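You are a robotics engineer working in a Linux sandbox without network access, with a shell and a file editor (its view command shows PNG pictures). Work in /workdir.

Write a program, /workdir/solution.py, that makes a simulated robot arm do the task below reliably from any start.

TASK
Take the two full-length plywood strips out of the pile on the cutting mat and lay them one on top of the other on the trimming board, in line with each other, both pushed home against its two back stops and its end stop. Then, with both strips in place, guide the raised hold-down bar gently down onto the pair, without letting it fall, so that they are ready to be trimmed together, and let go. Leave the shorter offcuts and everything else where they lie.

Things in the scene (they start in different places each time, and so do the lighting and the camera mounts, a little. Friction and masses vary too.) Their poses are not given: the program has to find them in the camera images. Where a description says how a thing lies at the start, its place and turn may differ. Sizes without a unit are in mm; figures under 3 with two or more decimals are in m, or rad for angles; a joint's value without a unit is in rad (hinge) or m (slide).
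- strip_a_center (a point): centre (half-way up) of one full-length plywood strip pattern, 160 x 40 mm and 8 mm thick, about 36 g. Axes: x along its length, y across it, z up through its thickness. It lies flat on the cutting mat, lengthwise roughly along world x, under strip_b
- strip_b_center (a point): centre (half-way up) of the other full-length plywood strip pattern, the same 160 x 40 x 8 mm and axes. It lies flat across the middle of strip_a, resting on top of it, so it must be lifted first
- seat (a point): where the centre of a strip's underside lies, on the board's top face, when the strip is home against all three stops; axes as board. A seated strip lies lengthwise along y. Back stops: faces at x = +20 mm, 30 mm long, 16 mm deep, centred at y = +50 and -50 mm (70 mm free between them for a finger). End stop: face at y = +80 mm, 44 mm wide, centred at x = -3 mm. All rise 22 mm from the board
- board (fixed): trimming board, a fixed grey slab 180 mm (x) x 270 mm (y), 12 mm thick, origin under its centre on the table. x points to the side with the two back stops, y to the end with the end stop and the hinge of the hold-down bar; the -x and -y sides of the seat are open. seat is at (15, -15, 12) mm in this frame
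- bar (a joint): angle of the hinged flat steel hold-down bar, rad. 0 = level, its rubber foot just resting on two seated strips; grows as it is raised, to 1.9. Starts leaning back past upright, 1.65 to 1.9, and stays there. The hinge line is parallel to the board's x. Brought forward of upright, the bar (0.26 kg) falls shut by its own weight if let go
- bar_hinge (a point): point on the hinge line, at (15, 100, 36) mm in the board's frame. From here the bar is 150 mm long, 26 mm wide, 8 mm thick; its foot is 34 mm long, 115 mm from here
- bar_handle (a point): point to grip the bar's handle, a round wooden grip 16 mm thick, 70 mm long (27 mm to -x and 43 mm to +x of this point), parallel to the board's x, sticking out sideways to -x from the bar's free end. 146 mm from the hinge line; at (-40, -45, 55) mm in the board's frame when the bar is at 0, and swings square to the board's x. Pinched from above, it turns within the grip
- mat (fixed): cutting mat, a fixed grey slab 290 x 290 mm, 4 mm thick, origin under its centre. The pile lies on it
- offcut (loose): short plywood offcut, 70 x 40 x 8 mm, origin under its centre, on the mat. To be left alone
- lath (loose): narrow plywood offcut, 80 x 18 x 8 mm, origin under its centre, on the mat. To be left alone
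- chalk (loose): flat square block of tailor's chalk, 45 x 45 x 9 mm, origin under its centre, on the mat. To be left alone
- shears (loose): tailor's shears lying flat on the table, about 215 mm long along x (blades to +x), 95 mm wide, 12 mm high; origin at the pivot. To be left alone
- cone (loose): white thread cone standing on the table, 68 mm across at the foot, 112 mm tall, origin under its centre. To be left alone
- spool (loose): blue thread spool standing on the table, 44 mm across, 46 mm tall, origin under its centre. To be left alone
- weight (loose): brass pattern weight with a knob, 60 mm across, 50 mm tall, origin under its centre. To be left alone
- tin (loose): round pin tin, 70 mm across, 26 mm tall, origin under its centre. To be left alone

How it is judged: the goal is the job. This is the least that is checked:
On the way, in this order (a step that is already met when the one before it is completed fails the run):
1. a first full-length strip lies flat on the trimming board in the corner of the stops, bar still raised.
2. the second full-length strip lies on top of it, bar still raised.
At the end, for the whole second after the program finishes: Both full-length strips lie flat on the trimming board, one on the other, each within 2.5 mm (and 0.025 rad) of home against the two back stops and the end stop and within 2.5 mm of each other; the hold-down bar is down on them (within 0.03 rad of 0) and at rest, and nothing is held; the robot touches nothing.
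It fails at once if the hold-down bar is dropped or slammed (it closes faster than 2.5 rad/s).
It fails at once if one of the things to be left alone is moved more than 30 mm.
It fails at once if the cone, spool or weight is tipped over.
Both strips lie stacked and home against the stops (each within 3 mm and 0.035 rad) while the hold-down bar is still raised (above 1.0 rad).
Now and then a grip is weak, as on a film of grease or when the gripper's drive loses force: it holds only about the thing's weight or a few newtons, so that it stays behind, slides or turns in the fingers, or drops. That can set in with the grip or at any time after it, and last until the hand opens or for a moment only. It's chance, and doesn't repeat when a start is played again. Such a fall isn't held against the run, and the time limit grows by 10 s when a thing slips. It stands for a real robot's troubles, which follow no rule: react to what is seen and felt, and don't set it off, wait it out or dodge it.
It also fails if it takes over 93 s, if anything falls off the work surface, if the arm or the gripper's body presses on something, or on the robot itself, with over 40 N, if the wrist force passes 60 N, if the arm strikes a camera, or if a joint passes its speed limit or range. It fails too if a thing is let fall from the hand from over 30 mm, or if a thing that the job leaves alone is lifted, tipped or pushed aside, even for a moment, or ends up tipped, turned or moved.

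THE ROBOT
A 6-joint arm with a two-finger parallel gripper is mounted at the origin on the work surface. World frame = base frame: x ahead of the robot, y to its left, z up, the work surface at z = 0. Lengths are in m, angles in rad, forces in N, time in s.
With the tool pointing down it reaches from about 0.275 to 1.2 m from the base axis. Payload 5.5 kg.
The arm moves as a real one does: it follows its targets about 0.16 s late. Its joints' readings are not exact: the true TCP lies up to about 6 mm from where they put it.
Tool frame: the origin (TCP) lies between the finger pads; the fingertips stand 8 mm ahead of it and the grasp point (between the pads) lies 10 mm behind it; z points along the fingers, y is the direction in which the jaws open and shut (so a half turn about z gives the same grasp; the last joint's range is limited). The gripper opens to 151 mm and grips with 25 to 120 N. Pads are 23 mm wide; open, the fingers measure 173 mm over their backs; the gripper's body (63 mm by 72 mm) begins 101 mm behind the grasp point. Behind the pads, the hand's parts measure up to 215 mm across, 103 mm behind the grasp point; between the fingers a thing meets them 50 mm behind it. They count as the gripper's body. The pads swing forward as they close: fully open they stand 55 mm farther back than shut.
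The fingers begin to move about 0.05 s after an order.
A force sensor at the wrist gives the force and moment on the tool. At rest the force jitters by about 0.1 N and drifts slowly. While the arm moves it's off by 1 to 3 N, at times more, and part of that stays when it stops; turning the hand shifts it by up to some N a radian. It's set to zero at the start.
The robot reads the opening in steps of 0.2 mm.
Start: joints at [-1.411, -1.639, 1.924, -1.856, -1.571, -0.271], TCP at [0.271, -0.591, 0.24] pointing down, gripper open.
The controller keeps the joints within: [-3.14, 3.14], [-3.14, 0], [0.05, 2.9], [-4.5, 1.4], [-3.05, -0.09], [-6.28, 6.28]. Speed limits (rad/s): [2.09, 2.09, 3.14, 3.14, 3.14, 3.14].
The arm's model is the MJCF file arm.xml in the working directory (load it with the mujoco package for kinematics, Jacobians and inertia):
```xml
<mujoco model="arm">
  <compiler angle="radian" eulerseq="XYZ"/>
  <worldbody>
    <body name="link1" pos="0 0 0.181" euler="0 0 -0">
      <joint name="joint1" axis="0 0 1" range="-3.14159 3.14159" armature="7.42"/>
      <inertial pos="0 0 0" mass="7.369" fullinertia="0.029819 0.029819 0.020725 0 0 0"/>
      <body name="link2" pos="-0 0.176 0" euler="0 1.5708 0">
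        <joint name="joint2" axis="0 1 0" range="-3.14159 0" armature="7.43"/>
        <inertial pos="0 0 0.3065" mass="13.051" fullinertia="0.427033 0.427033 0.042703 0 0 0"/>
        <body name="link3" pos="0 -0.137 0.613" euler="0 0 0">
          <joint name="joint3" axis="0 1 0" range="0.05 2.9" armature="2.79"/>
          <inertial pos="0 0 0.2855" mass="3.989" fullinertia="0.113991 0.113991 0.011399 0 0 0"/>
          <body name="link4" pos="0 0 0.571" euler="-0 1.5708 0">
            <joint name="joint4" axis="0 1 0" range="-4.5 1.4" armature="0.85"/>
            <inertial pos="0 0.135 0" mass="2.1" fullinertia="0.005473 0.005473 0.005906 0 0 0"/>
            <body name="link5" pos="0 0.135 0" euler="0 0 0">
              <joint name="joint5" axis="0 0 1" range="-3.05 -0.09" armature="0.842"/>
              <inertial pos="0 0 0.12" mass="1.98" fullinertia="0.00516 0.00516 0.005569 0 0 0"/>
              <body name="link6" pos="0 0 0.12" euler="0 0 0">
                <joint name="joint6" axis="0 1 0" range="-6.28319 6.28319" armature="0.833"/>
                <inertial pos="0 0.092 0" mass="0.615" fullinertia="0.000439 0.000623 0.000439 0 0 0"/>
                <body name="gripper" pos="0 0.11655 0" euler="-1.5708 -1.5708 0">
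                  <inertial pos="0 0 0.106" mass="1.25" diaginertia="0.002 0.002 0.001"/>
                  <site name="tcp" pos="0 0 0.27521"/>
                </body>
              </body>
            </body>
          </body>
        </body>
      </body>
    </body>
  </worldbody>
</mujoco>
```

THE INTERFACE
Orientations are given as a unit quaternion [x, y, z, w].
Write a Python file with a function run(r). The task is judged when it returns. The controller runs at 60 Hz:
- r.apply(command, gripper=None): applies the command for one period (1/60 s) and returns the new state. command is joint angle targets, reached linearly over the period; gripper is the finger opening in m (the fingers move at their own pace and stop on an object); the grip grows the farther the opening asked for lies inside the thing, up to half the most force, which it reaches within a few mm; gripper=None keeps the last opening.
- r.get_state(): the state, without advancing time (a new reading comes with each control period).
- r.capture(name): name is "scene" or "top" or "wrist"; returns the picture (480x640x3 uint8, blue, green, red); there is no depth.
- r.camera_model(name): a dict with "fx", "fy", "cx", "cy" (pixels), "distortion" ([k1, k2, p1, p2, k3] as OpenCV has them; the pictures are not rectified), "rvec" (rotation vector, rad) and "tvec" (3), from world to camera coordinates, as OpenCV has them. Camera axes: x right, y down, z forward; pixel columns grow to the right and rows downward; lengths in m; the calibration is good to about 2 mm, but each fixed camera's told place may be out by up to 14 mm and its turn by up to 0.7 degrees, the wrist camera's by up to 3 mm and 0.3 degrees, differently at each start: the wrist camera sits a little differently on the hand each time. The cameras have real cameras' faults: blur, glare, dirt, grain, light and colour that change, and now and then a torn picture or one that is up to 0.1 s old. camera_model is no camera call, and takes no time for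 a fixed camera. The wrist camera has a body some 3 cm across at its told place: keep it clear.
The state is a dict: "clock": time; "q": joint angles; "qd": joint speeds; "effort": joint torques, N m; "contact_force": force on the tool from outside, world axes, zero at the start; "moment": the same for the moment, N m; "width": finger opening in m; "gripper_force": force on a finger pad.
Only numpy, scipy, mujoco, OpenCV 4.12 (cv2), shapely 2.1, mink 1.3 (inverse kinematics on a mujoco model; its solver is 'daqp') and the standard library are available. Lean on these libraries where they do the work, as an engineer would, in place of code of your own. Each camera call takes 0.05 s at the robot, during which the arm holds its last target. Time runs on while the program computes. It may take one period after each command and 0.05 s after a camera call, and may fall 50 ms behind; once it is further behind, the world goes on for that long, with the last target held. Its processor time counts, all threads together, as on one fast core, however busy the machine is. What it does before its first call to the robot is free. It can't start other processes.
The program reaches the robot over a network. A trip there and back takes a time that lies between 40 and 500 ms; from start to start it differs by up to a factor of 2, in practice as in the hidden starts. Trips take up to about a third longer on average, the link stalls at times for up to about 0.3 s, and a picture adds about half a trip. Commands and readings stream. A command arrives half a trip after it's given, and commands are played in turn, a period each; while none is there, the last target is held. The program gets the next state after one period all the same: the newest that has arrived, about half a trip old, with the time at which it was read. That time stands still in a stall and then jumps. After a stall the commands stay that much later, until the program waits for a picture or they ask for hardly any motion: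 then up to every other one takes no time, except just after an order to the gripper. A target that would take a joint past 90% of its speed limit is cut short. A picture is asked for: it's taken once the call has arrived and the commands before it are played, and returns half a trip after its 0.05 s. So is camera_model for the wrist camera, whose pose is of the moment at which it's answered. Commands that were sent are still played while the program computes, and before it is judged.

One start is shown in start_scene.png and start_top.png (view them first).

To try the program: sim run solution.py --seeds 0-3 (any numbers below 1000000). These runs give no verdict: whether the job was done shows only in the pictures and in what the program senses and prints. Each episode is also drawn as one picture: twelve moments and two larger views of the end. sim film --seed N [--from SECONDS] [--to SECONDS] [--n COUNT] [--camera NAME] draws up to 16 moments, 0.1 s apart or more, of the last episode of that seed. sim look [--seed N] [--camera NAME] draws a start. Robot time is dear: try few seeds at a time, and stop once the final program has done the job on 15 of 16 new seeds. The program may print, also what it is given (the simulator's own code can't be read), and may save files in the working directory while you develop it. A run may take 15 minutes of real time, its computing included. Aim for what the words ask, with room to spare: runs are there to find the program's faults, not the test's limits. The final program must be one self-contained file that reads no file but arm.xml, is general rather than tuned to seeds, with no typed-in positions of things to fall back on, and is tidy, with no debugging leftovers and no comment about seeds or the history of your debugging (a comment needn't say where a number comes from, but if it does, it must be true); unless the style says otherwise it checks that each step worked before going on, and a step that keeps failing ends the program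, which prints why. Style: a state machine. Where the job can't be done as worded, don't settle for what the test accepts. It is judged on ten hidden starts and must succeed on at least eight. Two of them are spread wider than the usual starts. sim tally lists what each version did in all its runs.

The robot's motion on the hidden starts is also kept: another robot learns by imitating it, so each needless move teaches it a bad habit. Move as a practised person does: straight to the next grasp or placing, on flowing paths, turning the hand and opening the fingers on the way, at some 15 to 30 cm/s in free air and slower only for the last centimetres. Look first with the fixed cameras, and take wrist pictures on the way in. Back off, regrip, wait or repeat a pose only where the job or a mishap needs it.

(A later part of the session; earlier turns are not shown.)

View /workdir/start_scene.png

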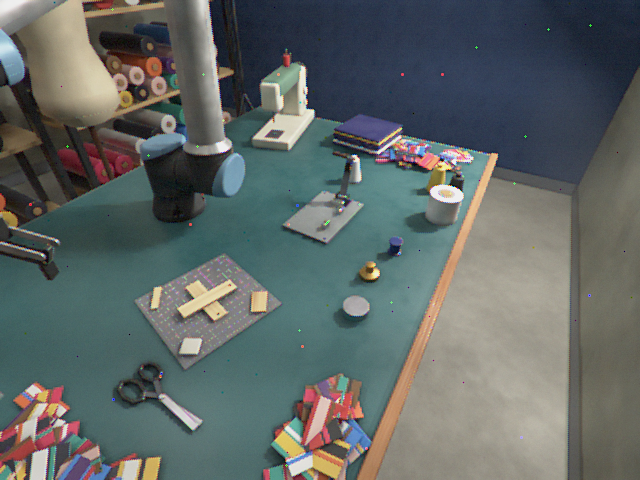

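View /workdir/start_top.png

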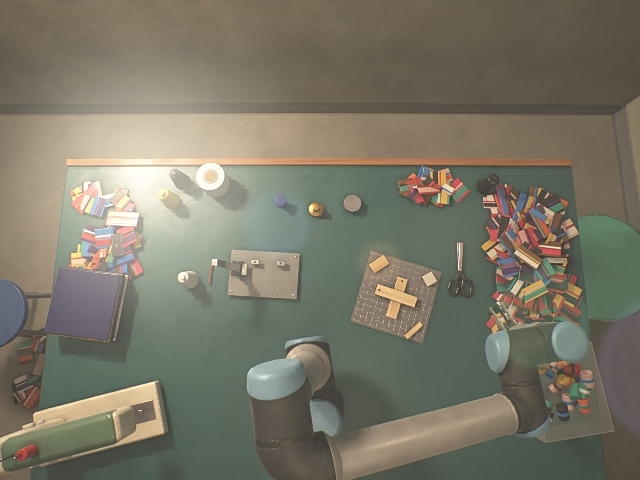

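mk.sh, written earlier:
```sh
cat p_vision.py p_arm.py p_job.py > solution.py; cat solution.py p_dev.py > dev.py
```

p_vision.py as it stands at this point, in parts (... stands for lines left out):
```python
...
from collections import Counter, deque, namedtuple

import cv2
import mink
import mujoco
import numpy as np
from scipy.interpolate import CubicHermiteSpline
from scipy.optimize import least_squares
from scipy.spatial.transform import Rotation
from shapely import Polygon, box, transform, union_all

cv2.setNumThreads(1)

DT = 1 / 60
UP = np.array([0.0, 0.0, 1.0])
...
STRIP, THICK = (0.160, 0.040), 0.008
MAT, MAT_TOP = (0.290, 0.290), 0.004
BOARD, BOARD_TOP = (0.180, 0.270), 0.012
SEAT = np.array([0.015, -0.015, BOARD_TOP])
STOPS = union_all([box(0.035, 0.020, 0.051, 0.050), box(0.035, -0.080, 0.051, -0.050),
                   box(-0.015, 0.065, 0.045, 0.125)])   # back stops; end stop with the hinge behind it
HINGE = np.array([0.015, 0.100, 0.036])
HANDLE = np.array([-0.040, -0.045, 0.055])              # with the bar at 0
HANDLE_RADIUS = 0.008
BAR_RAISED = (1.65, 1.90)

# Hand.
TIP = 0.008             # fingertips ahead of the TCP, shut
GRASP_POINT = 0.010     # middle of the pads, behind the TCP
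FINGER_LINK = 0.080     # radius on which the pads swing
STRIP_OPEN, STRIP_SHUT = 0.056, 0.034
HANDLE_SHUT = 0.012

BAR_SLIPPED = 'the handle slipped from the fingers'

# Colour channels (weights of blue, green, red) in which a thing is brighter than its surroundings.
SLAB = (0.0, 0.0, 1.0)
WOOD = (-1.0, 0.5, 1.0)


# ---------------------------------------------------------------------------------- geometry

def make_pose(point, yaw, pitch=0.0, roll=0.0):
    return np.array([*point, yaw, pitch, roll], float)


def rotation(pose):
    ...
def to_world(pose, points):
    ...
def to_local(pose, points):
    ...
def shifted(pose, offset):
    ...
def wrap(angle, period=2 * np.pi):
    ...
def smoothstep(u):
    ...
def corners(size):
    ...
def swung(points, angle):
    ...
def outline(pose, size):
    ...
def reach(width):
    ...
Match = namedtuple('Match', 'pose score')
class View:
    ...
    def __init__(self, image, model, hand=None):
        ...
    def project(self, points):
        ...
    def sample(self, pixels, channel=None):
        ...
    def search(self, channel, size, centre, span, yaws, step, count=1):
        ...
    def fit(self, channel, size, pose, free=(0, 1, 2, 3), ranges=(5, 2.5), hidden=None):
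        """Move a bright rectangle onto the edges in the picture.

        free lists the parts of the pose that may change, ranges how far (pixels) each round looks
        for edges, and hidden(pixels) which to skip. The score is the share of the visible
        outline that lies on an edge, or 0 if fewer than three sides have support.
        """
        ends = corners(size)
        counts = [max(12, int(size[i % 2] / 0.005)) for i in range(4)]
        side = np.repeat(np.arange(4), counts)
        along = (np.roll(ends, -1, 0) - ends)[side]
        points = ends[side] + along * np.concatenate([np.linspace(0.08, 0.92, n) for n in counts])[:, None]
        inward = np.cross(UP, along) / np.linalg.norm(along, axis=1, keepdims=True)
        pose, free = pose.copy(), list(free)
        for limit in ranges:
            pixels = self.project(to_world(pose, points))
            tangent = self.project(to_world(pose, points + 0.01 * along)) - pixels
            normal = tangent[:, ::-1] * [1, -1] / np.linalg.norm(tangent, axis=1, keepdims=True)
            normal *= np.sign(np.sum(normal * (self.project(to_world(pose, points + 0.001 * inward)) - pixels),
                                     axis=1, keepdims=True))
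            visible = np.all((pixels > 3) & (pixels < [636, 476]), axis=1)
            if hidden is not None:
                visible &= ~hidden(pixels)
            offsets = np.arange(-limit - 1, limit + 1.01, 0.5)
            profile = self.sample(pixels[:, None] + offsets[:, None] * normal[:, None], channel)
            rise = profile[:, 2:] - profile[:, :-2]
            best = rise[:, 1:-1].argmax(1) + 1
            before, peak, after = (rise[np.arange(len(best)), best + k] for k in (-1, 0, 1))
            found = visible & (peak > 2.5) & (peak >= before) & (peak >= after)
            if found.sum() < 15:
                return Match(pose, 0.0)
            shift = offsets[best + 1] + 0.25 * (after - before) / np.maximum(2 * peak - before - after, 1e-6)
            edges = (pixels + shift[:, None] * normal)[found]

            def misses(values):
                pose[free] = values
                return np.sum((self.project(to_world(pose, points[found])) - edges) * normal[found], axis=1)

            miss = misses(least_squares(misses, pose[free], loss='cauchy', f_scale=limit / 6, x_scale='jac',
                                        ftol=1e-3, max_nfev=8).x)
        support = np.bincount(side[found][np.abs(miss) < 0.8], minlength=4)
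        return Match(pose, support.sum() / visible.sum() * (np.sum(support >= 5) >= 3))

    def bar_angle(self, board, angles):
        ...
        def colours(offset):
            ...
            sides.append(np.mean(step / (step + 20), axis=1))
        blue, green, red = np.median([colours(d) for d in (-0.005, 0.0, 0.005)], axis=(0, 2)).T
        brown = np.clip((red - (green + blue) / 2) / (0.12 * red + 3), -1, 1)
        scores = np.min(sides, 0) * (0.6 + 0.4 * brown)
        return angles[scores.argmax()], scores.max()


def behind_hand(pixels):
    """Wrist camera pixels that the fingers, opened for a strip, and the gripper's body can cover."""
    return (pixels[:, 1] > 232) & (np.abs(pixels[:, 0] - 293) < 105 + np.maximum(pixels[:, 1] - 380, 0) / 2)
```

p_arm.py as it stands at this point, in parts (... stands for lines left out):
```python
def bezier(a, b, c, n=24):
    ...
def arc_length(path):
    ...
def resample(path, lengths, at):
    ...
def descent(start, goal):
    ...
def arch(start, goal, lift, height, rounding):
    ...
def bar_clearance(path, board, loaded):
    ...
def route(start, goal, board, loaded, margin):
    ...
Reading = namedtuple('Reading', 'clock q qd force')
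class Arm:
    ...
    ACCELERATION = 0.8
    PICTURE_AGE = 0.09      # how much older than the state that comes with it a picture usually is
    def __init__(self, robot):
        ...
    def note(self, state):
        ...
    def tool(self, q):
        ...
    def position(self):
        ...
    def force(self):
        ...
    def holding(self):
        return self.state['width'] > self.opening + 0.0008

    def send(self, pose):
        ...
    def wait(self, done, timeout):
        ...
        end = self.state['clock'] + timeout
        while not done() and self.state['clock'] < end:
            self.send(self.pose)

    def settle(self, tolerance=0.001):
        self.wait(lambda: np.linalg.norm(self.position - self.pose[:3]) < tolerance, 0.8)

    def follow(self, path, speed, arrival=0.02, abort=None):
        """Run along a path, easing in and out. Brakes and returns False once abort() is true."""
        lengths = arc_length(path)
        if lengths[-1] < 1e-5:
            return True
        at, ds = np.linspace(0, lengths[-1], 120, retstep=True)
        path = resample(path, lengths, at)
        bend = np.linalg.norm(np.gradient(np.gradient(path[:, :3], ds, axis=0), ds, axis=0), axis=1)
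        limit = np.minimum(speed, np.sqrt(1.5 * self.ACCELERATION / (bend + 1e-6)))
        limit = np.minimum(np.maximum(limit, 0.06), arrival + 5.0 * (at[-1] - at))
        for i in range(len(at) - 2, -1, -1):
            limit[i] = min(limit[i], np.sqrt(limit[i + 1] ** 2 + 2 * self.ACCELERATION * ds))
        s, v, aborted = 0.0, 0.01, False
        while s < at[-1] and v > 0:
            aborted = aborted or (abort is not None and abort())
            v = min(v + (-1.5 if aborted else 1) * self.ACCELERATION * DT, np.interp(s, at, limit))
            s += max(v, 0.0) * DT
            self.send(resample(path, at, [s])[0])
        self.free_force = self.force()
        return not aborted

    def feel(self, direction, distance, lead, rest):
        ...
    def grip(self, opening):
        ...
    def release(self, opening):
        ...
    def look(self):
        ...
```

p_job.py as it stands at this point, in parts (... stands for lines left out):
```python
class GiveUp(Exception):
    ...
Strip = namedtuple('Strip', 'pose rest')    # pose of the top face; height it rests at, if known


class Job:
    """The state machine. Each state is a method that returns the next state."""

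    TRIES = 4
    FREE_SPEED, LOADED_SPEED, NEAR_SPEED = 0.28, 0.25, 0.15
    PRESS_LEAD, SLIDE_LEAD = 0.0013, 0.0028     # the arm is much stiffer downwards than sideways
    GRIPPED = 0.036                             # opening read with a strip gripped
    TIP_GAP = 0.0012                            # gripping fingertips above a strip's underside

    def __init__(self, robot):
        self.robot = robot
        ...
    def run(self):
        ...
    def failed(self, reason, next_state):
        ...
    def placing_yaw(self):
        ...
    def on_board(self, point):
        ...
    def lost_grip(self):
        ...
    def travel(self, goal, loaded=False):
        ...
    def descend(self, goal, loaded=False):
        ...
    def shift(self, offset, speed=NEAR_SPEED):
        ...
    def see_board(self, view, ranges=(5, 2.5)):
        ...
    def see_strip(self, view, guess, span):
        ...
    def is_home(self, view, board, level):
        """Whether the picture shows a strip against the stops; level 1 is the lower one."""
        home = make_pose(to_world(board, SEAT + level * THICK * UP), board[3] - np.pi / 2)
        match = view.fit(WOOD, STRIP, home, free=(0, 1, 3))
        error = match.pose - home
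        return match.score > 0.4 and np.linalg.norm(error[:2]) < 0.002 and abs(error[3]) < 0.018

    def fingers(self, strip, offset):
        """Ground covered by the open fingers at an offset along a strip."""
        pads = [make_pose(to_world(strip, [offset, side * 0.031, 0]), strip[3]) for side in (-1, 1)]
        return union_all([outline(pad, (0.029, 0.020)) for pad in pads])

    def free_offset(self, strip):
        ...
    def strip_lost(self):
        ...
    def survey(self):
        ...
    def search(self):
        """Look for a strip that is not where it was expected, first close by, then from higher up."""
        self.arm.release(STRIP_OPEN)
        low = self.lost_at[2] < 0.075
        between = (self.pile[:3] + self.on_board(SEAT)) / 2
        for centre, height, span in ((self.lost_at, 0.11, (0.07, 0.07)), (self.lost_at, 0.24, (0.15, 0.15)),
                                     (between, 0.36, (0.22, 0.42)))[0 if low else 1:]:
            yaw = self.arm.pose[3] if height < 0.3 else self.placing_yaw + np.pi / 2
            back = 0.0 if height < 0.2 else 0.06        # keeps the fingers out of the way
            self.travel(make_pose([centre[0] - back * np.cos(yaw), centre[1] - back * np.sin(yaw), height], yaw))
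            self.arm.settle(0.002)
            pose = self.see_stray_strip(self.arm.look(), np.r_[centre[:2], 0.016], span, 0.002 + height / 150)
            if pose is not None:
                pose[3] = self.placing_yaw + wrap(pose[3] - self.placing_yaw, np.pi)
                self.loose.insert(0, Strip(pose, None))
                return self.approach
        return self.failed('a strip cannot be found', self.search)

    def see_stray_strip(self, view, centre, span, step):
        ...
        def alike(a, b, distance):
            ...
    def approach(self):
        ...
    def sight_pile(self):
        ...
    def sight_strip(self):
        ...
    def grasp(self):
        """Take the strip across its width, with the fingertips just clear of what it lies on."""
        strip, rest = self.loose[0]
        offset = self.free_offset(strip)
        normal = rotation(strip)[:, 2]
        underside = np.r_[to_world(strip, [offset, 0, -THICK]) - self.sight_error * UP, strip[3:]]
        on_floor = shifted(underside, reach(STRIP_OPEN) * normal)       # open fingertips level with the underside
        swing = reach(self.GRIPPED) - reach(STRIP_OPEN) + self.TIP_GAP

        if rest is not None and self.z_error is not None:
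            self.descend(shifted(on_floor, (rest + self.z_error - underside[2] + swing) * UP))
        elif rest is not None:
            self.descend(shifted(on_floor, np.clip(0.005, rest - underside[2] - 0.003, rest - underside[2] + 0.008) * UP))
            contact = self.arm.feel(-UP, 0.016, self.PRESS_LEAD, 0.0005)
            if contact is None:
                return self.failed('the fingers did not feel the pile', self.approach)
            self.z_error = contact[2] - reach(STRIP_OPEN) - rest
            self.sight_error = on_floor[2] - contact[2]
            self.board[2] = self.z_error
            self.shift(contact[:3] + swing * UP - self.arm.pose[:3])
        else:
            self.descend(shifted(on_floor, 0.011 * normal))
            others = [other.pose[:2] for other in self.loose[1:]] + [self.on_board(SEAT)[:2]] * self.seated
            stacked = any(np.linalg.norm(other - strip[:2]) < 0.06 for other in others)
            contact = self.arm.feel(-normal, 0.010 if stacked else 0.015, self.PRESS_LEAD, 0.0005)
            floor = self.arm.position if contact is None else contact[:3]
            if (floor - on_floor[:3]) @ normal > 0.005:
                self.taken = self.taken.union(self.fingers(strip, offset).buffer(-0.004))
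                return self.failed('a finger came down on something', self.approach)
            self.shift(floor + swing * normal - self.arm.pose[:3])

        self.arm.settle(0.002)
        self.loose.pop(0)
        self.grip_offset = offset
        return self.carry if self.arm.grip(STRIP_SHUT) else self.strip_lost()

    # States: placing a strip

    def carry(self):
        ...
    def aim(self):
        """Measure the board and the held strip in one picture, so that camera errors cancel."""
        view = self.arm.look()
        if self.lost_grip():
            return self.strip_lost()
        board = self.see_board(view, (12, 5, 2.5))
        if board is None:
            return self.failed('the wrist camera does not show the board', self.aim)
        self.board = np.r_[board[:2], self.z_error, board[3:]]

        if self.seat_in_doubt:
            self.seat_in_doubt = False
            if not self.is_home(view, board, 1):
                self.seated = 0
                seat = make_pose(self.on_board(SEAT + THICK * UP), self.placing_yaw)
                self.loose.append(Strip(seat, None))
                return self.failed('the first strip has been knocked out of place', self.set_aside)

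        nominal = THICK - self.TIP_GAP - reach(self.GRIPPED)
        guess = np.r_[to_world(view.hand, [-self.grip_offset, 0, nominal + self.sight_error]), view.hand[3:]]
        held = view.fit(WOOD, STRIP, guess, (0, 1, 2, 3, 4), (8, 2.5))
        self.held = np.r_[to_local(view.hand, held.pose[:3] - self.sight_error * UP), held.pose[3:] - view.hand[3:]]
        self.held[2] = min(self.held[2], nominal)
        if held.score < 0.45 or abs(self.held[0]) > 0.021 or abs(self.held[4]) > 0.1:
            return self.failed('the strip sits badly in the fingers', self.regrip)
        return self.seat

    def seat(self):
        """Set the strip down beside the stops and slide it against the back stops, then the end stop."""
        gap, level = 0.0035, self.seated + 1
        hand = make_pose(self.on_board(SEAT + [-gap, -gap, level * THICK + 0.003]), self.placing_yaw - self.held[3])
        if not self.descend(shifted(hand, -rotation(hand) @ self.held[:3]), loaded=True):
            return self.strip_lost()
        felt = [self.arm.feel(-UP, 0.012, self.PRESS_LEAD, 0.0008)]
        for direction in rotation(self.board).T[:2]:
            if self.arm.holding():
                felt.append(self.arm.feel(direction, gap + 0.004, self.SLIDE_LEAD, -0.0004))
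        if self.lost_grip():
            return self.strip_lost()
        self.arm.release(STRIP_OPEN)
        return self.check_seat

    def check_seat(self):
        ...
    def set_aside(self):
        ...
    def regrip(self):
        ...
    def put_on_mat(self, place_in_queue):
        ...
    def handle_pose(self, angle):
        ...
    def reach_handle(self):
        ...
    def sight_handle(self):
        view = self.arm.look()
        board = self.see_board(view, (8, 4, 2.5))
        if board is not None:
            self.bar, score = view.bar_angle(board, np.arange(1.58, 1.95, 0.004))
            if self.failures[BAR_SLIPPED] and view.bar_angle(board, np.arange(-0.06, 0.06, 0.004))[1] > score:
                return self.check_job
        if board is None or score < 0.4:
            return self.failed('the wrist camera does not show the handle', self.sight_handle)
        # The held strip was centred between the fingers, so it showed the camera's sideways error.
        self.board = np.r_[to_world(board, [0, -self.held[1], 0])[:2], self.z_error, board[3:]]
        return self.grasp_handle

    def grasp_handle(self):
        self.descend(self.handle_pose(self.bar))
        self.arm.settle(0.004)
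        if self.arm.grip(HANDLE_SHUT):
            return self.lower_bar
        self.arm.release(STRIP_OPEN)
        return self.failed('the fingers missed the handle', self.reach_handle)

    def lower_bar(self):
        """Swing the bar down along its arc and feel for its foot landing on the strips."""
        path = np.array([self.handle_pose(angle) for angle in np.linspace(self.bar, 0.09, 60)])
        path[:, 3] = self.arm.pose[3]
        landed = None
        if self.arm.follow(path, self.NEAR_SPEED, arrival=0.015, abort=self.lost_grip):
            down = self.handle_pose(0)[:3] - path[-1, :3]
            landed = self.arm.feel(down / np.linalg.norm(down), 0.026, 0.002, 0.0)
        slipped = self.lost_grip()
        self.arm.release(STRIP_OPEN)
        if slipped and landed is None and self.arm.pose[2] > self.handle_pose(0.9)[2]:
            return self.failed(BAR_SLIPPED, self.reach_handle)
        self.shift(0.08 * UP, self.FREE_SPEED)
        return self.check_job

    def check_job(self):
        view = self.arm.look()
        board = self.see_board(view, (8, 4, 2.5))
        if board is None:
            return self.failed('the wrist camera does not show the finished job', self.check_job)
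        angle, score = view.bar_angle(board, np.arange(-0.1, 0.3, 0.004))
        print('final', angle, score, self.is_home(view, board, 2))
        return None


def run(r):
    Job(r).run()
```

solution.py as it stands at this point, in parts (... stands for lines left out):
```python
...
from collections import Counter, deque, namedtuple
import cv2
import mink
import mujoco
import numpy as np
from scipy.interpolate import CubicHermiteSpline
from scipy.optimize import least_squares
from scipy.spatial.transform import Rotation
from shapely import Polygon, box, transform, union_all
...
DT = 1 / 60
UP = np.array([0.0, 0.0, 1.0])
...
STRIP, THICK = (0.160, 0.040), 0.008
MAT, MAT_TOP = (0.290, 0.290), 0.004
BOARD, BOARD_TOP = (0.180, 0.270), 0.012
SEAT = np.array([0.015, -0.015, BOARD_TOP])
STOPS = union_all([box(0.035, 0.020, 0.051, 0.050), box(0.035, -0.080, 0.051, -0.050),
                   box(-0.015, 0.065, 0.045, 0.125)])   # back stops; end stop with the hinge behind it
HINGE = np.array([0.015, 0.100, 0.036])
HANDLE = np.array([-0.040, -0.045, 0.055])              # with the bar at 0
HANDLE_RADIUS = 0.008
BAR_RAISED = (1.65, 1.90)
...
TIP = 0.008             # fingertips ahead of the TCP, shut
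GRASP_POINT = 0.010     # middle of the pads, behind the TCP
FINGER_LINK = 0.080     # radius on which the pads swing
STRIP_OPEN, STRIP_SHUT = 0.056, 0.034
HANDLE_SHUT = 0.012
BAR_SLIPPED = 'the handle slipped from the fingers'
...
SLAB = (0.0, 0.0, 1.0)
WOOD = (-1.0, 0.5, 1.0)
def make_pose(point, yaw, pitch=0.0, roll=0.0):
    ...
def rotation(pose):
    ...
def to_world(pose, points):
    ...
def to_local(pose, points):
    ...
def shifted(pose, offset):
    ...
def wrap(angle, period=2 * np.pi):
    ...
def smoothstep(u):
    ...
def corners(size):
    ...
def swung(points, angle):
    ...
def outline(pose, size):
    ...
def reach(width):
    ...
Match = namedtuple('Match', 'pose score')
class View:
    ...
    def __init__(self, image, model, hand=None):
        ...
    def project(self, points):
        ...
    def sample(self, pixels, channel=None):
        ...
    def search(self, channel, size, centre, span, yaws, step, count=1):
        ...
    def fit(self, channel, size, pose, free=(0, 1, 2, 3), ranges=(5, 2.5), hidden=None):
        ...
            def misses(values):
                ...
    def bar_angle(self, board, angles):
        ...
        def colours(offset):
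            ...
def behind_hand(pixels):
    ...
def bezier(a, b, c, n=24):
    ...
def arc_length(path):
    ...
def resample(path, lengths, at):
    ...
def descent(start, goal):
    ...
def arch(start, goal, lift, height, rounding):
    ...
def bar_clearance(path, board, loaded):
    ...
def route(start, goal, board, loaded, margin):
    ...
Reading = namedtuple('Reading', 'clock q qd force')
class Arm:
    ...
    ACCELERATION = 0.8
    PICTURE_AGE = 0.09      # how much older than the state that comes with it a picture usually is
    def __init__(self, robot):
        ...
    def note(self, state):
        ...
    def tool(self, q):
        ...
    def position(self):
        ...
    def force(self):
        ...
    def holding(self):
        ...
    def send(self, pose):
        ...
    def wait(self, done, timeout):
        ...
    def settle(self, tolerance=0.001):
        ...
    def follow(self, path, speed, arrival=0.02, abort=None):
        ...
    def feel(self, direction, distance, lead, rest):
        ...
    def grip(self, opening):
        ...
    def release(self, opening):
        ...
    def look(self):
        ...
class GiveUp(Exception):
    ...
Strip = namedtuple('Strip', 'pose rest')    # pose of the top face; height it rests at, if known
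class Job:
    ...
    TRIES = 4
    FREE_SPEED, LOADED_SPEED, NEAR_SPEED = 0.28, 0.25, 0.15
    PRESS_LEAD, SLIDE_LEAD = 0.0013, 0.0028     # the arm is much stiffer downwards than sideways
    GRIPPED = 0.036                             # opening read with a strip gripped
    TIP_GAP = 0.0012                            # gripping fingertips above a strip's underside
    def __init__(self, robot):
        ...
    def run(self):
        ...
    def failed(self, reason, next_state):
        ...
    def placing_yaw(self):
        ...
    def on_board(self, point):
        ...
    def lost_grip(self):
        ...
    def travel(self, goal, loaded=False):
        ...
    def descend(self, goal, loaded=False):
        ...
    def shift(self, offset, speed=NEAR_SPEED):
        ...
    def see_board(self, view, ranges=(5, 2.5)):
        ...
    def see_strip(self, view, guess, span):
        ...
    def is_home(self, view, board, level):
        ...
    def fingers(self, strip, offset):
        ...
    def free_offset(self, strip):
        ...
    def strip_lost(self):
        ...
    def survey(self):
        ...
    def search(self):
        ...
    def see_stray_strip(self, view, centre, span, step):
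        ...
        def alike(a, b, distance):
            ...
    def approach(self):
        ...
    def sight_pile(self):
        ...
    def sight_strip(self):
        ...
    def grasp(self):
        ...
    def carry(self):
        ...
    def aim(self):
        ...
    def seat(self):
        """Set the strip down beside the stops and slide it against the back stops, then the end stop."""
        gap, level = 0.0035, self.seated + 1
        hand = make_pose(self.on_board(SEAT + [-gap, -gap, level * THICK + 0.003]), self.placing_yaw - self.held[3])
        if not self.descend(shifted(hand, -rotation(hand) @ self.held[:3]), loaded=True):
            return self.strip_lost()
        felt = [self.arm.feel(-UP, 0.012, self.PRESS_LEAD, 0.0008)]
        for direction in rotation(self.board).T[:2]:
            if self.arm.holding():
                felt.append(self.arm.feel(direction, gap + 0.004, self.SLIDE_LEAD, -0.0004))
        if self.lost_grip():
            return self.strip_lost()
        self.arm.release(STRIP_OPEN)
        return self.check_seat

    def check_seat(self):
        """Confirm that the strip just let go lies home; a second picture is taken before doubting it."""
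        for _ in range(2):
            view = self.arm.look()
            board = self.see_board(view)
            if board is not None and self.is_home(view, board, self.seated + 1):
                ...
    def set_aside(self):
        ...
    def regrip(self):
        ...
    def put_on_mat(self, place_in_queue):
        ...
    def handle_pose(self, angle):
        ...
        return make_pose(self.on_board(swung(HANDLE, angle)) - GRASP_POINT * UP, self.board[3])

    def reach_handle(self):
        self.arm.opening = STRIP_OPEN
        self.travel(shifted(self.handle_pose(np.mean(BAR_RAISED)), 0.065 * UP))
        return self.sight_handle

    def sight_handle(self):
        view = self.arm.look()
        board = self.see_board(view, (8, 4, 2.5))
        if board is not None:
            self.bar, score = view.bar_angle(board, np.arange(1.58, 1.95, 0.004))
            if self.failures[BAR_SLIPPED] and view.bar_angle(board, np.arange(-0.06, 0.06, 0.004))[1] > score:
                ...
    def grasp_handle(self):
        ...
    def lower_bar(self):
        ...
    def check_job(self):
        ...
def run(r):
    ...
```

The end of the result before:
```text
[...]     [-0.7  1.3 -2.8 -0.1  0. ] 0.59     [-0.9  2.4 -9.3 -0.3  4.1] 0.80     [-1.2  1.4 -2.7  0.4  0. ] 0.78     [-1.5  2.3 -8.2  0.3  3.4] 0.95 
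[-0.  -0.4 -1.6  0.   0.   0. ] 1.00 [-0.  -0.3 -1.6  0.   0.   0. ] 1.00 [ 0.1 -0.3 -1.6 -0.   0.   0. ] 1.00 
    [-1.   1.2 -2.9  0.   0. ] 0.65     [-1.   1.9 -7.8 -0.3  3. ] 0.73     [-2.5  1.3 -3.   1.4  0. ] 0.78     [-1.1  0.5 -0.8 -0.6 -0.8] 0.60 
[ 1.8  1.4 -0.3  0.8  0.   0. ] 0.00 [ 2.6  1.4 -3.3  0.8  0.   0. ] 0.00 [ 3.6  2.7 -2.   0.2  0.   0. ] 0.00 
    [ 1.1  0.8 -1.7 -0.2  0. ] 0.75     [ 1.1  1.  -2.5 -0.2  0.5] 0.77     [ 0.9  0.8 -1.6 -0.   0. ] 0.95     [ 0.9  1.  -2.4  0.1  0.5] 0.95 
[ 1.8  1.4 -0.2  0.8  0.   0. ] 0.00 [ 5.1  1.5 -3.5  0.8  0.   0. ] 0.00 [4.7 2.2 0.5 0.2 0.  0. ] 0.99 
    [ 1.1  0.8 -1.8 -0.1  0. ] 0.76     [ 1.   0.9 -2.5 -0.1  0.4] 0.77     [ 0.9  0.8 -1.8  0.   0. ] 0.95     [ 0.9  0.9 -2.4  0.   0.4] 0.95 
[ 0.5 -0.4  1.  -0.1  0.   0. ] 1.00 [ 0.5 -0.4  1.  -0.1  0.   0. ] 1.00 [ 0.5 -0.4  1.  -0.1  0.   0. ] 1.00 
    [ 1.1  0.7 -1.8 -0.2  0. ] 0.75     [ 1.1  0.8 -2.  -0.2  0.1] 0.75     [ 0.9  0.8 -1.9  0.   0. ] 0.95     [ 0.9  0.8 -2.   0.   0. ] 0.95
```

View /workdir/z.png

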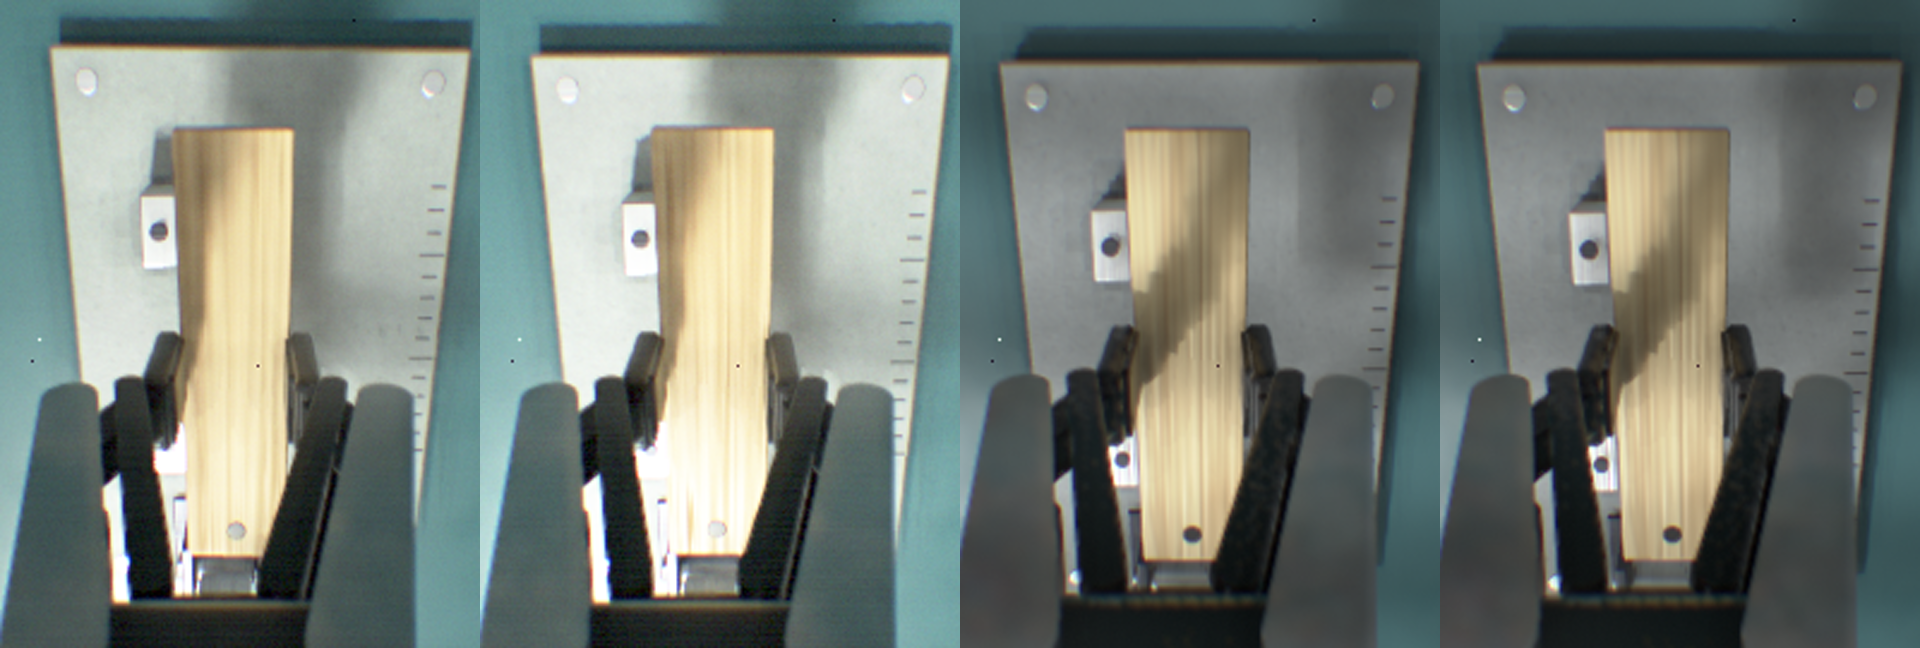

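```bash
cd /workdir; python - <<'E'
s=open('p_vision.py').read()
a=s.index("            def misses(values):"); b=s.index("        support = np.bincount")
s=s[:a]+'''            def misses(pose):
                return np.sum((self.project(to_world(pose, points[found])) - edges) * normal[found], axis=1)

            # Gauss-Newton step, reweighted so that wrong edges count less and less.
            start = misses(pose)
            jacobian = np.column_stack([(misses(pose + 1e-4 * np.eye(6)[i]) - start) / 1e-4 for i in free])
            miss = start
            for scale in np.geomspace(limit, 0.4, 10):
                weight = 1 / np.hypot(1, miss / scale)
                change = np.linalg.lstsq(jacobian * weight[:, None], -start * weight, rcond=1e-4)[0]
                miss = start + jacobian @ change
            pose[free] += change
'''+s[b:]
s=s.replace("from scipy.optimize import least_squares\n","")
s=s.replace("WOOD = (-1.0, 0.5, 1.0)\n","WOOD = (-1.0, 0.5, 1.0)\nWOOD_ON_GREY = (-1.4, 0.4, 1.0)     # zero for any grey, so that shadows and bright metal hardly show\n")
a=s.index("def behind_hand")
s=s[:a]+'''def behind_hand(pixels):
    """Wrist camera pixels that the fingers, opened for a strip, and the gripper's body can cover."""
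    across, down = np.abs(pixels[:, 0] - 295), pixels[:, 1]
    between_fingers = (across < 13) & (down < 345)
    return (down > 232) & (across < 105 + np.maximum(down - 380, 0) / 2) & ~between_fingers

'''
open('p_vision.py','w').write(s)
E
sh mk.sh; cat > t4.py <<'E'
from solution import *
import solution,pickle,glob,time
np.set_printoptions(precision=1,suppress=True,linewidth=200)
def f(p): return str(np.r_[p[:3]*1e3,np.degrees(p[3:])])
for fn in sorted(glob.glob('data/r_*')):
    D=pickle.load(open(fn,'rb'))
    for v in D['views']:
        if v['state'] not in ('aim','check_seat','sight_handle','check_job'): continue
        V=View(v['im'],v['model'],v['hand']); b=shifted(v['board'],BOARD_TOP*UP); t=time.process_time()
        m=V.fit(SLAB,BOARD,b,ranges=(12,5,2.5),hidden=behind_hand); print(v['state'],f((m.pose-b)[:4]),'%.2f %.3f'%(m.score,time.process_time()-t))
        if v['state']=='aim': g=np.r_[to_world(V.hand,[0,0,.00085+v['sight']]),V.hand[3:]]; fr=(0,1,2,3)
        else: g=make_pose(to_world(m.pose,SEAT+(min(v['seated']+1,2)*THICK-BOARD_TOP)*UP),m.pose[3]-np.pi/2); fr=(0,1,3)
        for ch in (WOOD,WOOD_ON_GREY):
          for hid in (None,behind_hand):
            m=V.fit(ch,STRIP,g,fr,(8,2.5) if len(fr)==4 else (5,2.5),hid); print('   ',f((m.pose-g)[:4]),'%.2f'%m.score,end=' ')
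        print()
E
python t4.py
```

```text
aim [ 0.6 -3.2 -2.1 -0.4] 0.91 0.009
    [-0.7  1.3 -2.7 -0.1] 0.59     [-2.6  1.5 -3.   1.5] 0.73     [-0.9  1.3 -2.4 -0.2] 0.59     [-2.4  1.3 -2.5  1.2] 0.80 
check_seat [ 0.1  0.3 -2.1 -0. ] 0.99 0.009
    [ 0.3 -0.2  0.   0.1] 0.74     [ 0.3 -0.2  0.   0.1] 0.66     [ 0.2 -0.3  0.  -0.1] 0.77     [ 0.1 -0.3  0.   0.2] 0.00 
aim [-0.  -0.3 -1.6  0.1] 0.91 0.006
    [-1.   1.2 -2.9 -0. ] 0.62     [-2.5  1.3 -3.   1.4] 0.77     [-1.2  1.  -2.4  0. ] 0.61     [-2.2  1.1 -2.4  1. ] 0.86 
check_seat [-0.1  0.2 -2.1  0.1] 1.00 0.007
    [0.4 0.1 0.  0.1] 0.75     [ 0.6 -0.   0.  -0.2] 0.73     [0.4 0.4 0.  0.2] 0.73     [-0.1  0.4  0.   0.8] 0.71 
sight_handle [ 0.6 -5.   1.4  0.1] 0.94 0.007
    [-0.6 -0.5  0.  -0.4] 0.73     [-0.6 -0.5  0.  -0.4] 0.73     [-0.3 -0.5  0.  -0. ] 0.81     [-0.3 -0.5  0.  -0. ] 0.81 
check_job [-0.3  0.7 -3.5 -0.1] 0.97 0.007
    [ 0.1 -0.1  0.   0.1] 0.64     [ 0.1 -0.1  0.   0.1] 0.64     [ 0.1 -0.4  0.   0.1] 0.64     [ 0.1 -0.4  0.   0.1] 0.64 
aim [4.8 2.5 1.  0.1] 1.00 0.007
    [ 1.1  0.8 -1.6 -0.1] 0.77     [ 0.9  0.8 -1.7  0. ] 0.95     [ 1.   0.7 -1.2 -0.2] 0.74     [ 0.7  0.7 -1.2  0.1] 0.95 
aim [4.7 2.4 0.5 0.2] 1.00 0.006
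    [ 1.1  0.8 -1.8 -0.1] 0.78     [ 0.9  0.8 -1.8  0. ] 0.95     [ 1.   0.6 -1.4 -0.2] 0.75     [ 0.7  0.7 -1.4  0.1] 0.95 
check_seat [-0.5  0.7  0.1  0.1] 0.98 0.006
    [ 0.4 -0.8  0.  -0.2] 0.70     [ 0.3 -0.7  0.  -0.1] 0.67     [ 0.4 -0.9  0.  -0.3] 0.68     [ 0.4 -0.9  0.  -0.3] 0.64 
aim [ 0.5 -0.4  1.  -0.1] 1.00 0.006
    [ 1.1  0.8 -2.  -0.2] 0.74     [ 0.9  0.8 -2.   0. ] 0.95     [ 1.   0.5 -1.3 -0.3] 0.70     [ 0.7  0.6 -1.3  0.1] 0.95 
check_seat [-0.5  0.3  0.1  0.1] 1.00 0.006
    [ 0.2 -0.2  0.  -0.3] 0.77     [ 0.3 -0.2  0.  -0.4] 0.80     [ 0.2 -0.3  0.  -0.3] 0.77     [ 0.5 -0.3  0.  -0.6] 0.80 
sight_handle [ 1.6  2.6  1.5 -0.2] 0.94 0.006
    [-0.1 -0.6  0.  -0.1] 0.69     [-0.1 -0.6  0.  -0.1] 0.69     [ 0.1 -0.8  0.  -0. ] 0.81     [ 0.1 -0.8  0.  -0. ] 0.81 
check_job [ 1.7  2.1  0.1 -0. ] 0.99 0.006
    [-0.1 -0.5  0.   0.2] 0.00     [-0.1 -0.5  0.   0.2] 0.00     [-0.1 -0.8  0.   0.3] 0.00     [-0.1 -0.8  0.   0.3] 0.00
```

```bash
cd /workdir; python - <<'E'
import re
def sub(s,a,b):
    assert a in s,a
    return s.replace(a,b)
s=open('p_vision.py').read()
s=sub(s,"STRIP_OPEN, STRIP_SHUT = 0.056, 0.034\nHANDLE_SHUT = 0.012\n","OPEN = 0.056            # opening on the way to a strip or the handle\n")
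a=s.index("def behind_hand")
s=s[:a]+'''def behind_hand(pixels):
    """Wrist camera pixels that the fingers, opened for a strip, and the gripper's body can cover."""
    across, down = np.abs(pixels[:, 0] - 295), pixels[:, 1]
    return (down > 232) & (across < 105 + np.maximum(down - 380, 0) / 2)

'''
open('p_vision.py','w').write(s)

s=open('p_arm.py').read()
s=sub(s,"return self.state['width'] > self.opening + 0.0008","return self.state['width'] > self.opening + 0.0006 or self.state['gripper_force'] > 5")
a=s.index("    def grip("); b=s.index("    def look(")
s=s[:a]+'''    def grip(self, size, squeeze):
        """Close on a thing of known size, slowing as the pads meet it. True if they stopped on it."""
        while self.opening > size - squeeze:
            rate = 0.15 if self.opening > size + 0.003 else 0.05
            self.opening = max(self.opening - rate * DT, size - squeeze)
            self.send(self.pose)
        self.wait(lambda: self.state['gripper_force'] > 15 or not self.holding(), 0.4)
        return self.holding()

    def release(self):
        width, self.opening = self.state['width'], OPEN
        self.wait(lambda: self.state['width'] > min(width + 0.007, OPEN - 0.001), 0.8)

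'''+s[b:]
s=sub(s,'''abort=None):
        """Run along a path, easing in and out. Brakes and returns False once abort() is true."""''','''abort=None, adjust=None):
        """Run along a path, easing in and out; adjust(pose) may alter each pose before it is sent.

        Brakes and returns False once abort() is true.
        """''')
s=sub(s,"            self.send(resample(path, at, [s])[0])\n","            pose = resample(path, at, [s])[0]\n            self.send(pose if adjust is None else adjust(pose))\n")
open('p_arm.py','w').write(s)

s=open('p_job.py').read()
s=s.replace("release(STRIP_OPEN)","release()").replace("STRIP_OPEN","OPEN")
s=sub(s,"grip(STRIP_SHUT)","grip(STRIP[1], 0.006)"); s=sub(s,"grip(HANDLE_SHUT)","grip(2 * HANDLE_RADIUS, 0.0028)")
s=sub(s,"0.28, 0.25, 0.15","0.30, 0.27, 0.15")
s=sub(s,"match = view.fit(WOOD, STRIP, home, free=(0, 1, 3))","match = view.fit(WOOD_ON_GREY, STRIP, home, free=(0, 1, 3))")
s=sub(s,"np.clip(0.005, rest","np.clip(0.004, rest")
s=sub(s,"self.arm.settle(0.002)\n        self.loose.pop(0)","self.arm.settle(0.0025)\n        self.loose.pop(0)")
a=s.index("        held = view.fit(WOOD"); b=s.index("        return self.seat\n")
s=s[:a]+'''        held = view.fit(WOOD_ON_GREY, STRIP, guess, ranges=(8, 4, 2.5))
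        along, across, _ = to_local(view.hand, held.pose[:3])
        _, _, height, yaw = (held.pose - guess)[:4]
        if held.score < 0.4 or abs(along) > 0.021 or abs(across) > 0.006 or abs(height) > 0.012:
            return self.failed('the strip sits badly in the fingers', self.regrip)
        sag = max(abs(height) - 0.003, 0.0)         # a strip that has slid or tilted lands early
        self.held = make_pose([along, across, nominal - sag], np.clip(yaw, -0.004, 0.004))
'''+s[b:]
s=sub(s,"level * THICK + 0.003]","level * THICK + 0.0028]")
a=s.index("    def lower_bar"); b=s.index("def run(r):\n    Job")
s=s[:a]+'''    def lower_bar(self):
        """Swing the bar down along its arc and feel for its foot landing on the strips."""
        path = np.array([self.handle_pose(angle) for angle in np.linspace(self.bar, 0.09, 60)])
        path[:, 3] = self.arm.pose[3]
        sideways, bias, give = rotation(self.board)[:, 1], self.arm.free_force, 0.0

        def yield_to_hinge(pose):
            """Let the pull along the bar move the arc sideways to where the hinge really is."""
            nonlocal give
            radial = (to_local(self.board, pose[:3] + GRASP_POINT * UP) - HINGE) * [0, 1, 1]
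            radial = rotation(self.board) @ radial / np.linalg.norm(radial)
            pull = (self.arm.state['contact_force'] - bias) @ radial
            give = np.clip(give + 0.0004 * pull * (radial @ sideways) * DT, -0.005, 0.005)
            return shifted(pose, give * sideways)

        if self.arm.follow(path, self.NEAR_SPEED, arrival=0.015, abort=self.lost_grip, adjust=yield_to_hinge):
            down = self.handle_pose(0)[:3] - path[-1, :3]
            self.arm.feel(down / np.linalg.norm(down), 0.022, 0.0018, 0.0)
        slipped = self.lost_grip()
        self.arm.release()
        if slipped and self.arm.pose[2] > self.handle_pose(0.9)[2]:
            return self.failed(BAR_SLIPPED, self.reach_handle)
        self.shift(0.08 * UP, self.FREE_SPEED)
        return self.check_bar

    def check_bar(self):
        view = self.arm.look()
        board = self.see_board(view, (8, 4, 2.5))
        if board is None:
            return self.failed('the wrist camera does not show the board', self.check_bar)
        if not self.bar_is_down(view, board):
            return self.failed('the bar is not down', self.reach_handle)
        print('Done: both strips are home and the bar is down on them.')
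        return None


'''+s[b:]
s=sub(s,"""            if self.failures[BAR_SLIPPED] and view.bar_angle(board, np.arange(-0.06, 0.06, 0.004))[1] > score:
                return self.check_job
""","""            if self.failures[BAR_SLIPPED] and self.bar_is_down(view, board):
                return self.check_bar
""")
s=sub(s,"""    def fingers(self""",'''    def bar_is_down(self, view, board):
        down, raised = (view.bar_angle(board, angles)[1] for angles in (DOWN_ANGLES, RAISED_ANGLES))
        return down > max(raised, 0.4)

    def fingers(self''')
s=sub(s,"np.arange(1.58, 1.95, 0.004)","RAISED_ANGLES")
open('p_job.py','w').write(s)
s=open('p_vision.py').read()
s=sub(s,"BAR_RAISED = (1.65, 1.90)\n","BAR_RAISED = (1.65, 1.90)\nRAISED_ANGLES = np.arange(1.58, 1.95, 0.004)            # where the handle is looked for\nDOWN_ANGLES = np.arange(-0.15, 0.15, 0.01)\n")
open('p_vision.py','w').write(s)
E
sh mk.sh; time sim run dev.py --seeds 13-16
```

```text
seed 13: ran (35.34 s, 0.12 s of it while the program computed)
  peaks (forces smoothed over 0.04 s; joint_speed as a share of its limit): {'wrist_N': 35.52, 'joint_speed': 0.52}
  printed:
      0.0 survey  
      0.0 approach F5 
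      4.0 sight_pile  S0.75[ 1.3  0.7 -1.6 -0.1  0. ] | S0.78[-0.5  1.  -0.5 -0.2  0. ]
      4.2 grasp F25 feel 6.2 mm 1.5s
      7.3 carry F19 
     10.4 aim  B1.00[ 2.6  4.5  0.6 -0.1  0. ] | S0.81[-1.6  1.  -1.4 -0.2  0. ]
     10.6 seat F19 feel 2.0 mm 0.8s | feel 3.9 mm 0.5s | feel 4.0 mm 0.5s
     13.6 check_seat  B1.00[-0.1  0.4  0.1  0.   0. ] | S0.66[ 0.4 -0.6  0.  -0.3  0. ]
     13.7 approach F6 
     16.8 sight_strip  S0.90[ 0.3 -0.4  0.7 -0.2  0. ]
     17.0 grasp F17 
     18.4 carry F15 
     21.9 aim  B1.00[-0.1 -0.7  0.9  0.1  0. ] | S0.70[-1.6  1.  -1.5 -0.2  0. ]
     22.3 seat F22 feel 1.9 mm 0.9s | feel 4.0 mm 0.7s | feel 4.2 mm 0.6s
     25.4 check_seat  B1.00[ 0.1  0.6  0.1 -0.1  0. ] | S0.77[ 0.4 -0.1  0.   0.   0. ]
     25.6 reach_handle F6 
     27.6 sight_handle  B0.96[ 4.1 -1.5  1.5 -0.   0. ] | bar 1.792 0.77
     27.9 grasp_handle F12 
     29.2 lower_bar F29 feel 9.2 mm 1.6s
    Done: both strips are home and the bar is down on them.
     33.9 check_bar  B0.98[ 0.7  0.   0.  -0.1  0. ] | bar -0.050 0.84 | bar 1.716 0.32
    tag 524_238 zerr -3.8 sight 2.2 held [-0.9 -1.6  0.9 -0.2  0.   0. ]
seed 14: ran (31.64 s, 0.12 s of it while the program computed)
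  peaks (forces smoothed over 0.04 s; joint_speed as a share of its limit): {'wrist_N': 26.12, 'joint_speed': 0.44}
  printed:
      0.0 survey  
      0.0 approach F2 
      3.4 sight_pile  S1.00[-0.4 -0.4 -1.6 -0.8  0. ] | S0.76[-0.9  0.5 -1.3 -0.9  0. ]
      3.5 grasp F32 feel 5.9 mm 1.4s
      6.3 carry F16 
      9.2 aim  B1.00[-1.8  1.8 -0.5 -0.7  0. ] | S0.72[-0.2  1.  -2.  -0.1  0. ]
      9.3 seat F16 feel 2.4 mm 0.8s | feel 3.7 mm 0.5s | feel 4.1 mm 0.5s
     12.0 check_seat  B0.99[-0.5  0.2 -1.1  0.   0. ] | S0.76[ 0.4 -0.6  0.  -0.2  0. ]
     12.1 approach F3 
     14.9 sight_strip  S1.00[ 1.4  0.5 -1.1  0.3  0. ]
     15.0 grasp F17 
     16.3 carry F20 
     19.4 aim  B1.00[ 0.2 -0.4 -0.1  0.2  0. ] | S0.65[-0.1  0.7 -2.6 -0.3  0. ]
     19.5 seat F19 feel 2.2 mm 0.7s | feel 3.8 mm 0.5s | feel 4.1 mm 0.5s
     22.1 check_seat  B1.00[-0.2  0.4 -1.2 -0.1  0. ] | S0.75[ 0.1 -1.   0.   0.1  0. ]
     22.2 reach_handle F2 
     24.3 sight_handle  B0.89[ 0.4 -0.4 -0.4 -0.1  0. ] | bar 1.704 0.73
     24.4 grasp_handle F10 
     25.7 lower_bar F17 feel 9.5 mm 1.6s
    Done: both strips are home and the bar is down on them.
     30.1 check_bar  B0.98[ 1.3  1.5 -0.6 -0.1  0. ] | bar -0.080 0.83 | bar 1.676 0.37
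    tag 455_82 zerr -3.5 sight 1.9 held [-0.7 -0.1  0.9 -0.2  0.   0. ]
seed 15: ran (37.58 s, 0.12 s of it while the program computed)
  peaks (forces smoothed over 0.04 s; joint_speed as a share of its limit): {'wrist_N': 25.28, 'joint_speed': 0.41}
  printed:
      0.0 survey  
      0.0 approach F2 
      2.5 sight_pile  S0.91[-0.9 -0.2  1.2 -0.5  0. ] | S0.74[-1.3  0.3 -0.4 -0.7  0. ]
      2.6 grasp F19 feel 8.9 mm 1.8s
    6.4 s: a strip slipped from the fingers
      5.8 carry F19 
      6.4 search F5 S0.92[-1.8  2.8  8.   1.7 -6.6] | S0.82[ 0.3  0.8 -1.3 -1.6  4.5] | S0.77[-1.2 -2.5  4.4  3.6 -1.8] | S0.45[-4.7 -3.8  5.6  3.4  1.3] | S0.57[-6.9 -5.4 12.1 -5.9 -4.3] | S0.36[-3.3 -4.7 15.6 -1.6 -8.7]
      8.4 approach F2 
      9.7 sight_strip F1 S0.91[ 0.7 -2.  -2.9  0.4  0. ] | S0.92[ 0.7 -2.2 -1.4  0.4  5.6]
     10.0 grasp F12 feel None mm 1.9s
     13.3 carry F18 
     15.9 aim  B1.00[-0.5 -4.6  0.9 -0.4  0. ] | S0.65[ 3.4  0.1 -3.5 -0.2  0. ]
     16.1 seat F17 feel 1.7 mm 0.6s | feel 3.6 mm 0.4s | feel 3.3 mm 0.5s
     18.5 check_seat  B1.00[-0.5 -0.   0.1  0.   0. ] | S0.52[ 0.4 -0.7  0.  -0.6  0. ]
     18.6 approach F4 
     21.2 sight_strip  S1.00[ 0.9 -0.2  0.9  0.4  0. ]
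     21.4 grasp F13 
     22.6 carry F16 
     25.4 aim  B0.97[0.4 0.1 0.4 0.1 0. ] | S0.66[ 3.4 -0.2 -3.1 -0.3  0. ]
     25.5 seat F19 feel 1.9 mm 0.7s | feel 3.8 mm 0.5s | feel 3.3 mm 0.6s
     28.2 check_seat  B1.00[-0.3  0.1  0.1 -0.1  0. ] | S0.75[ 0.2 -0.2  0.   0.   0. ]
     28.4 reach_handle F4 
     30.5 sight_handle  B0.96[-0.7  3.4  2.4  0.   0. ] | bar 1.736 0.80
     30.6 grasp_handle F7 
     31.8 lower_bar F16 feel 7.5 mm 1.4s
    Done: both strips are home and the bar is down on them.
     36.1 check_bar  B0.99[ 0.8  4.7 -0.5 -0.1  0. ] | bar -0.020 0.88 | bar 1.584 0.06
    tag 531_243 zerr -3.7 sight 4.9 held [-0.2  3.4  0.8 -0.2  0.   0. ]
seed 16: ran (34.34 s, 0.12 s of it while the program computed)
  peaks (forces smoothed over 0.04 s; joint_speed as a share of its limit): {'wrist_N': 32.59, 'joint_speed': 0.43}
  printed:
      0.0 survey  
      0.0 approach F2 
      4.0 sight_pile  S0.90[-0.7 -0.4  2.2  0.1  0. ] | S0.73[ 0.3 -1.1  0.9 -0.1  0. ]
      4.1 grasp F18 feel 9.9 mm 2.0s
      7.5 carry F17 
     10.9 aim  B1.00[ 1.6  4.1  1.1 -0.1  0. ] | S0.81[ 0.8  1.2 -3.6 -0.3  0. ]
     11.0 seat F32 feel 4.4 mm 1.1s | feel 3.9 mm 0.5s | feel 3.6 mm 0.5s
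     14.1 check_seat  B1.00[-0.4  0.3  0.4  0.1  0. ] | S0.67[ 0.5 -0.6  0.  -0.4  0. ]
     14.2 approach F6 
     17.4 sight_strip  S0.99[ 1.8 -0.8 -1.6 -0.   0. ]
     17.5 grasp F11 
     18.7 carry F21 
     22.2 aim  B1.00[ 0.2 -0.3  1.1  0.   0. ] | S0.66[ 0.9  0.7 -4.9 -0.3  0. ]
     22.4 seat F18 feel 3.6 mm 0.9s | feel 4.1 mm 0.5s | feel 3.8 mm 0.5s
     25.3 check_seat  B1.00[-0.2  0.2  0.4 -0.   0. ] | S0.84[ 0.1 -0.8  0.   0.   0. ]
     25.4 reach_handle F6 
     27.5 sight_handle  B0.94[-1.  -1.1  2.4 -0.1  0. ] | bar 1.648 0.75
     27.6 grasp_handle F12 
     28.9 lower_bar F27 feel 7.0 mm 1.2s
    Done: both strips are home and the bar is down on them.
     32.9 check_bar  B0.99[ 1.7  2.8  0.4 -0.   0. ] | bar -0.040 0.82 | bar 1.636 0.02
    tag 569_264 zerr -3.7 sight 5.9 held [-0.7  0.9 -1.1 -0.2  0.   0. ]
seed 13 drawn, picture: /workdir/pics/film_14_13.png
seed 14 drawn, picture: /workdir/pics/film_14_14.png
seed 15 drawn, picture: /workdir/pics/film_14_15.png
seed 16 drawn, picture: /workdir/pics/film_14_16.png
4 run

real	1m44.504s
user	0m0.029s
sys	0m0.013s
```

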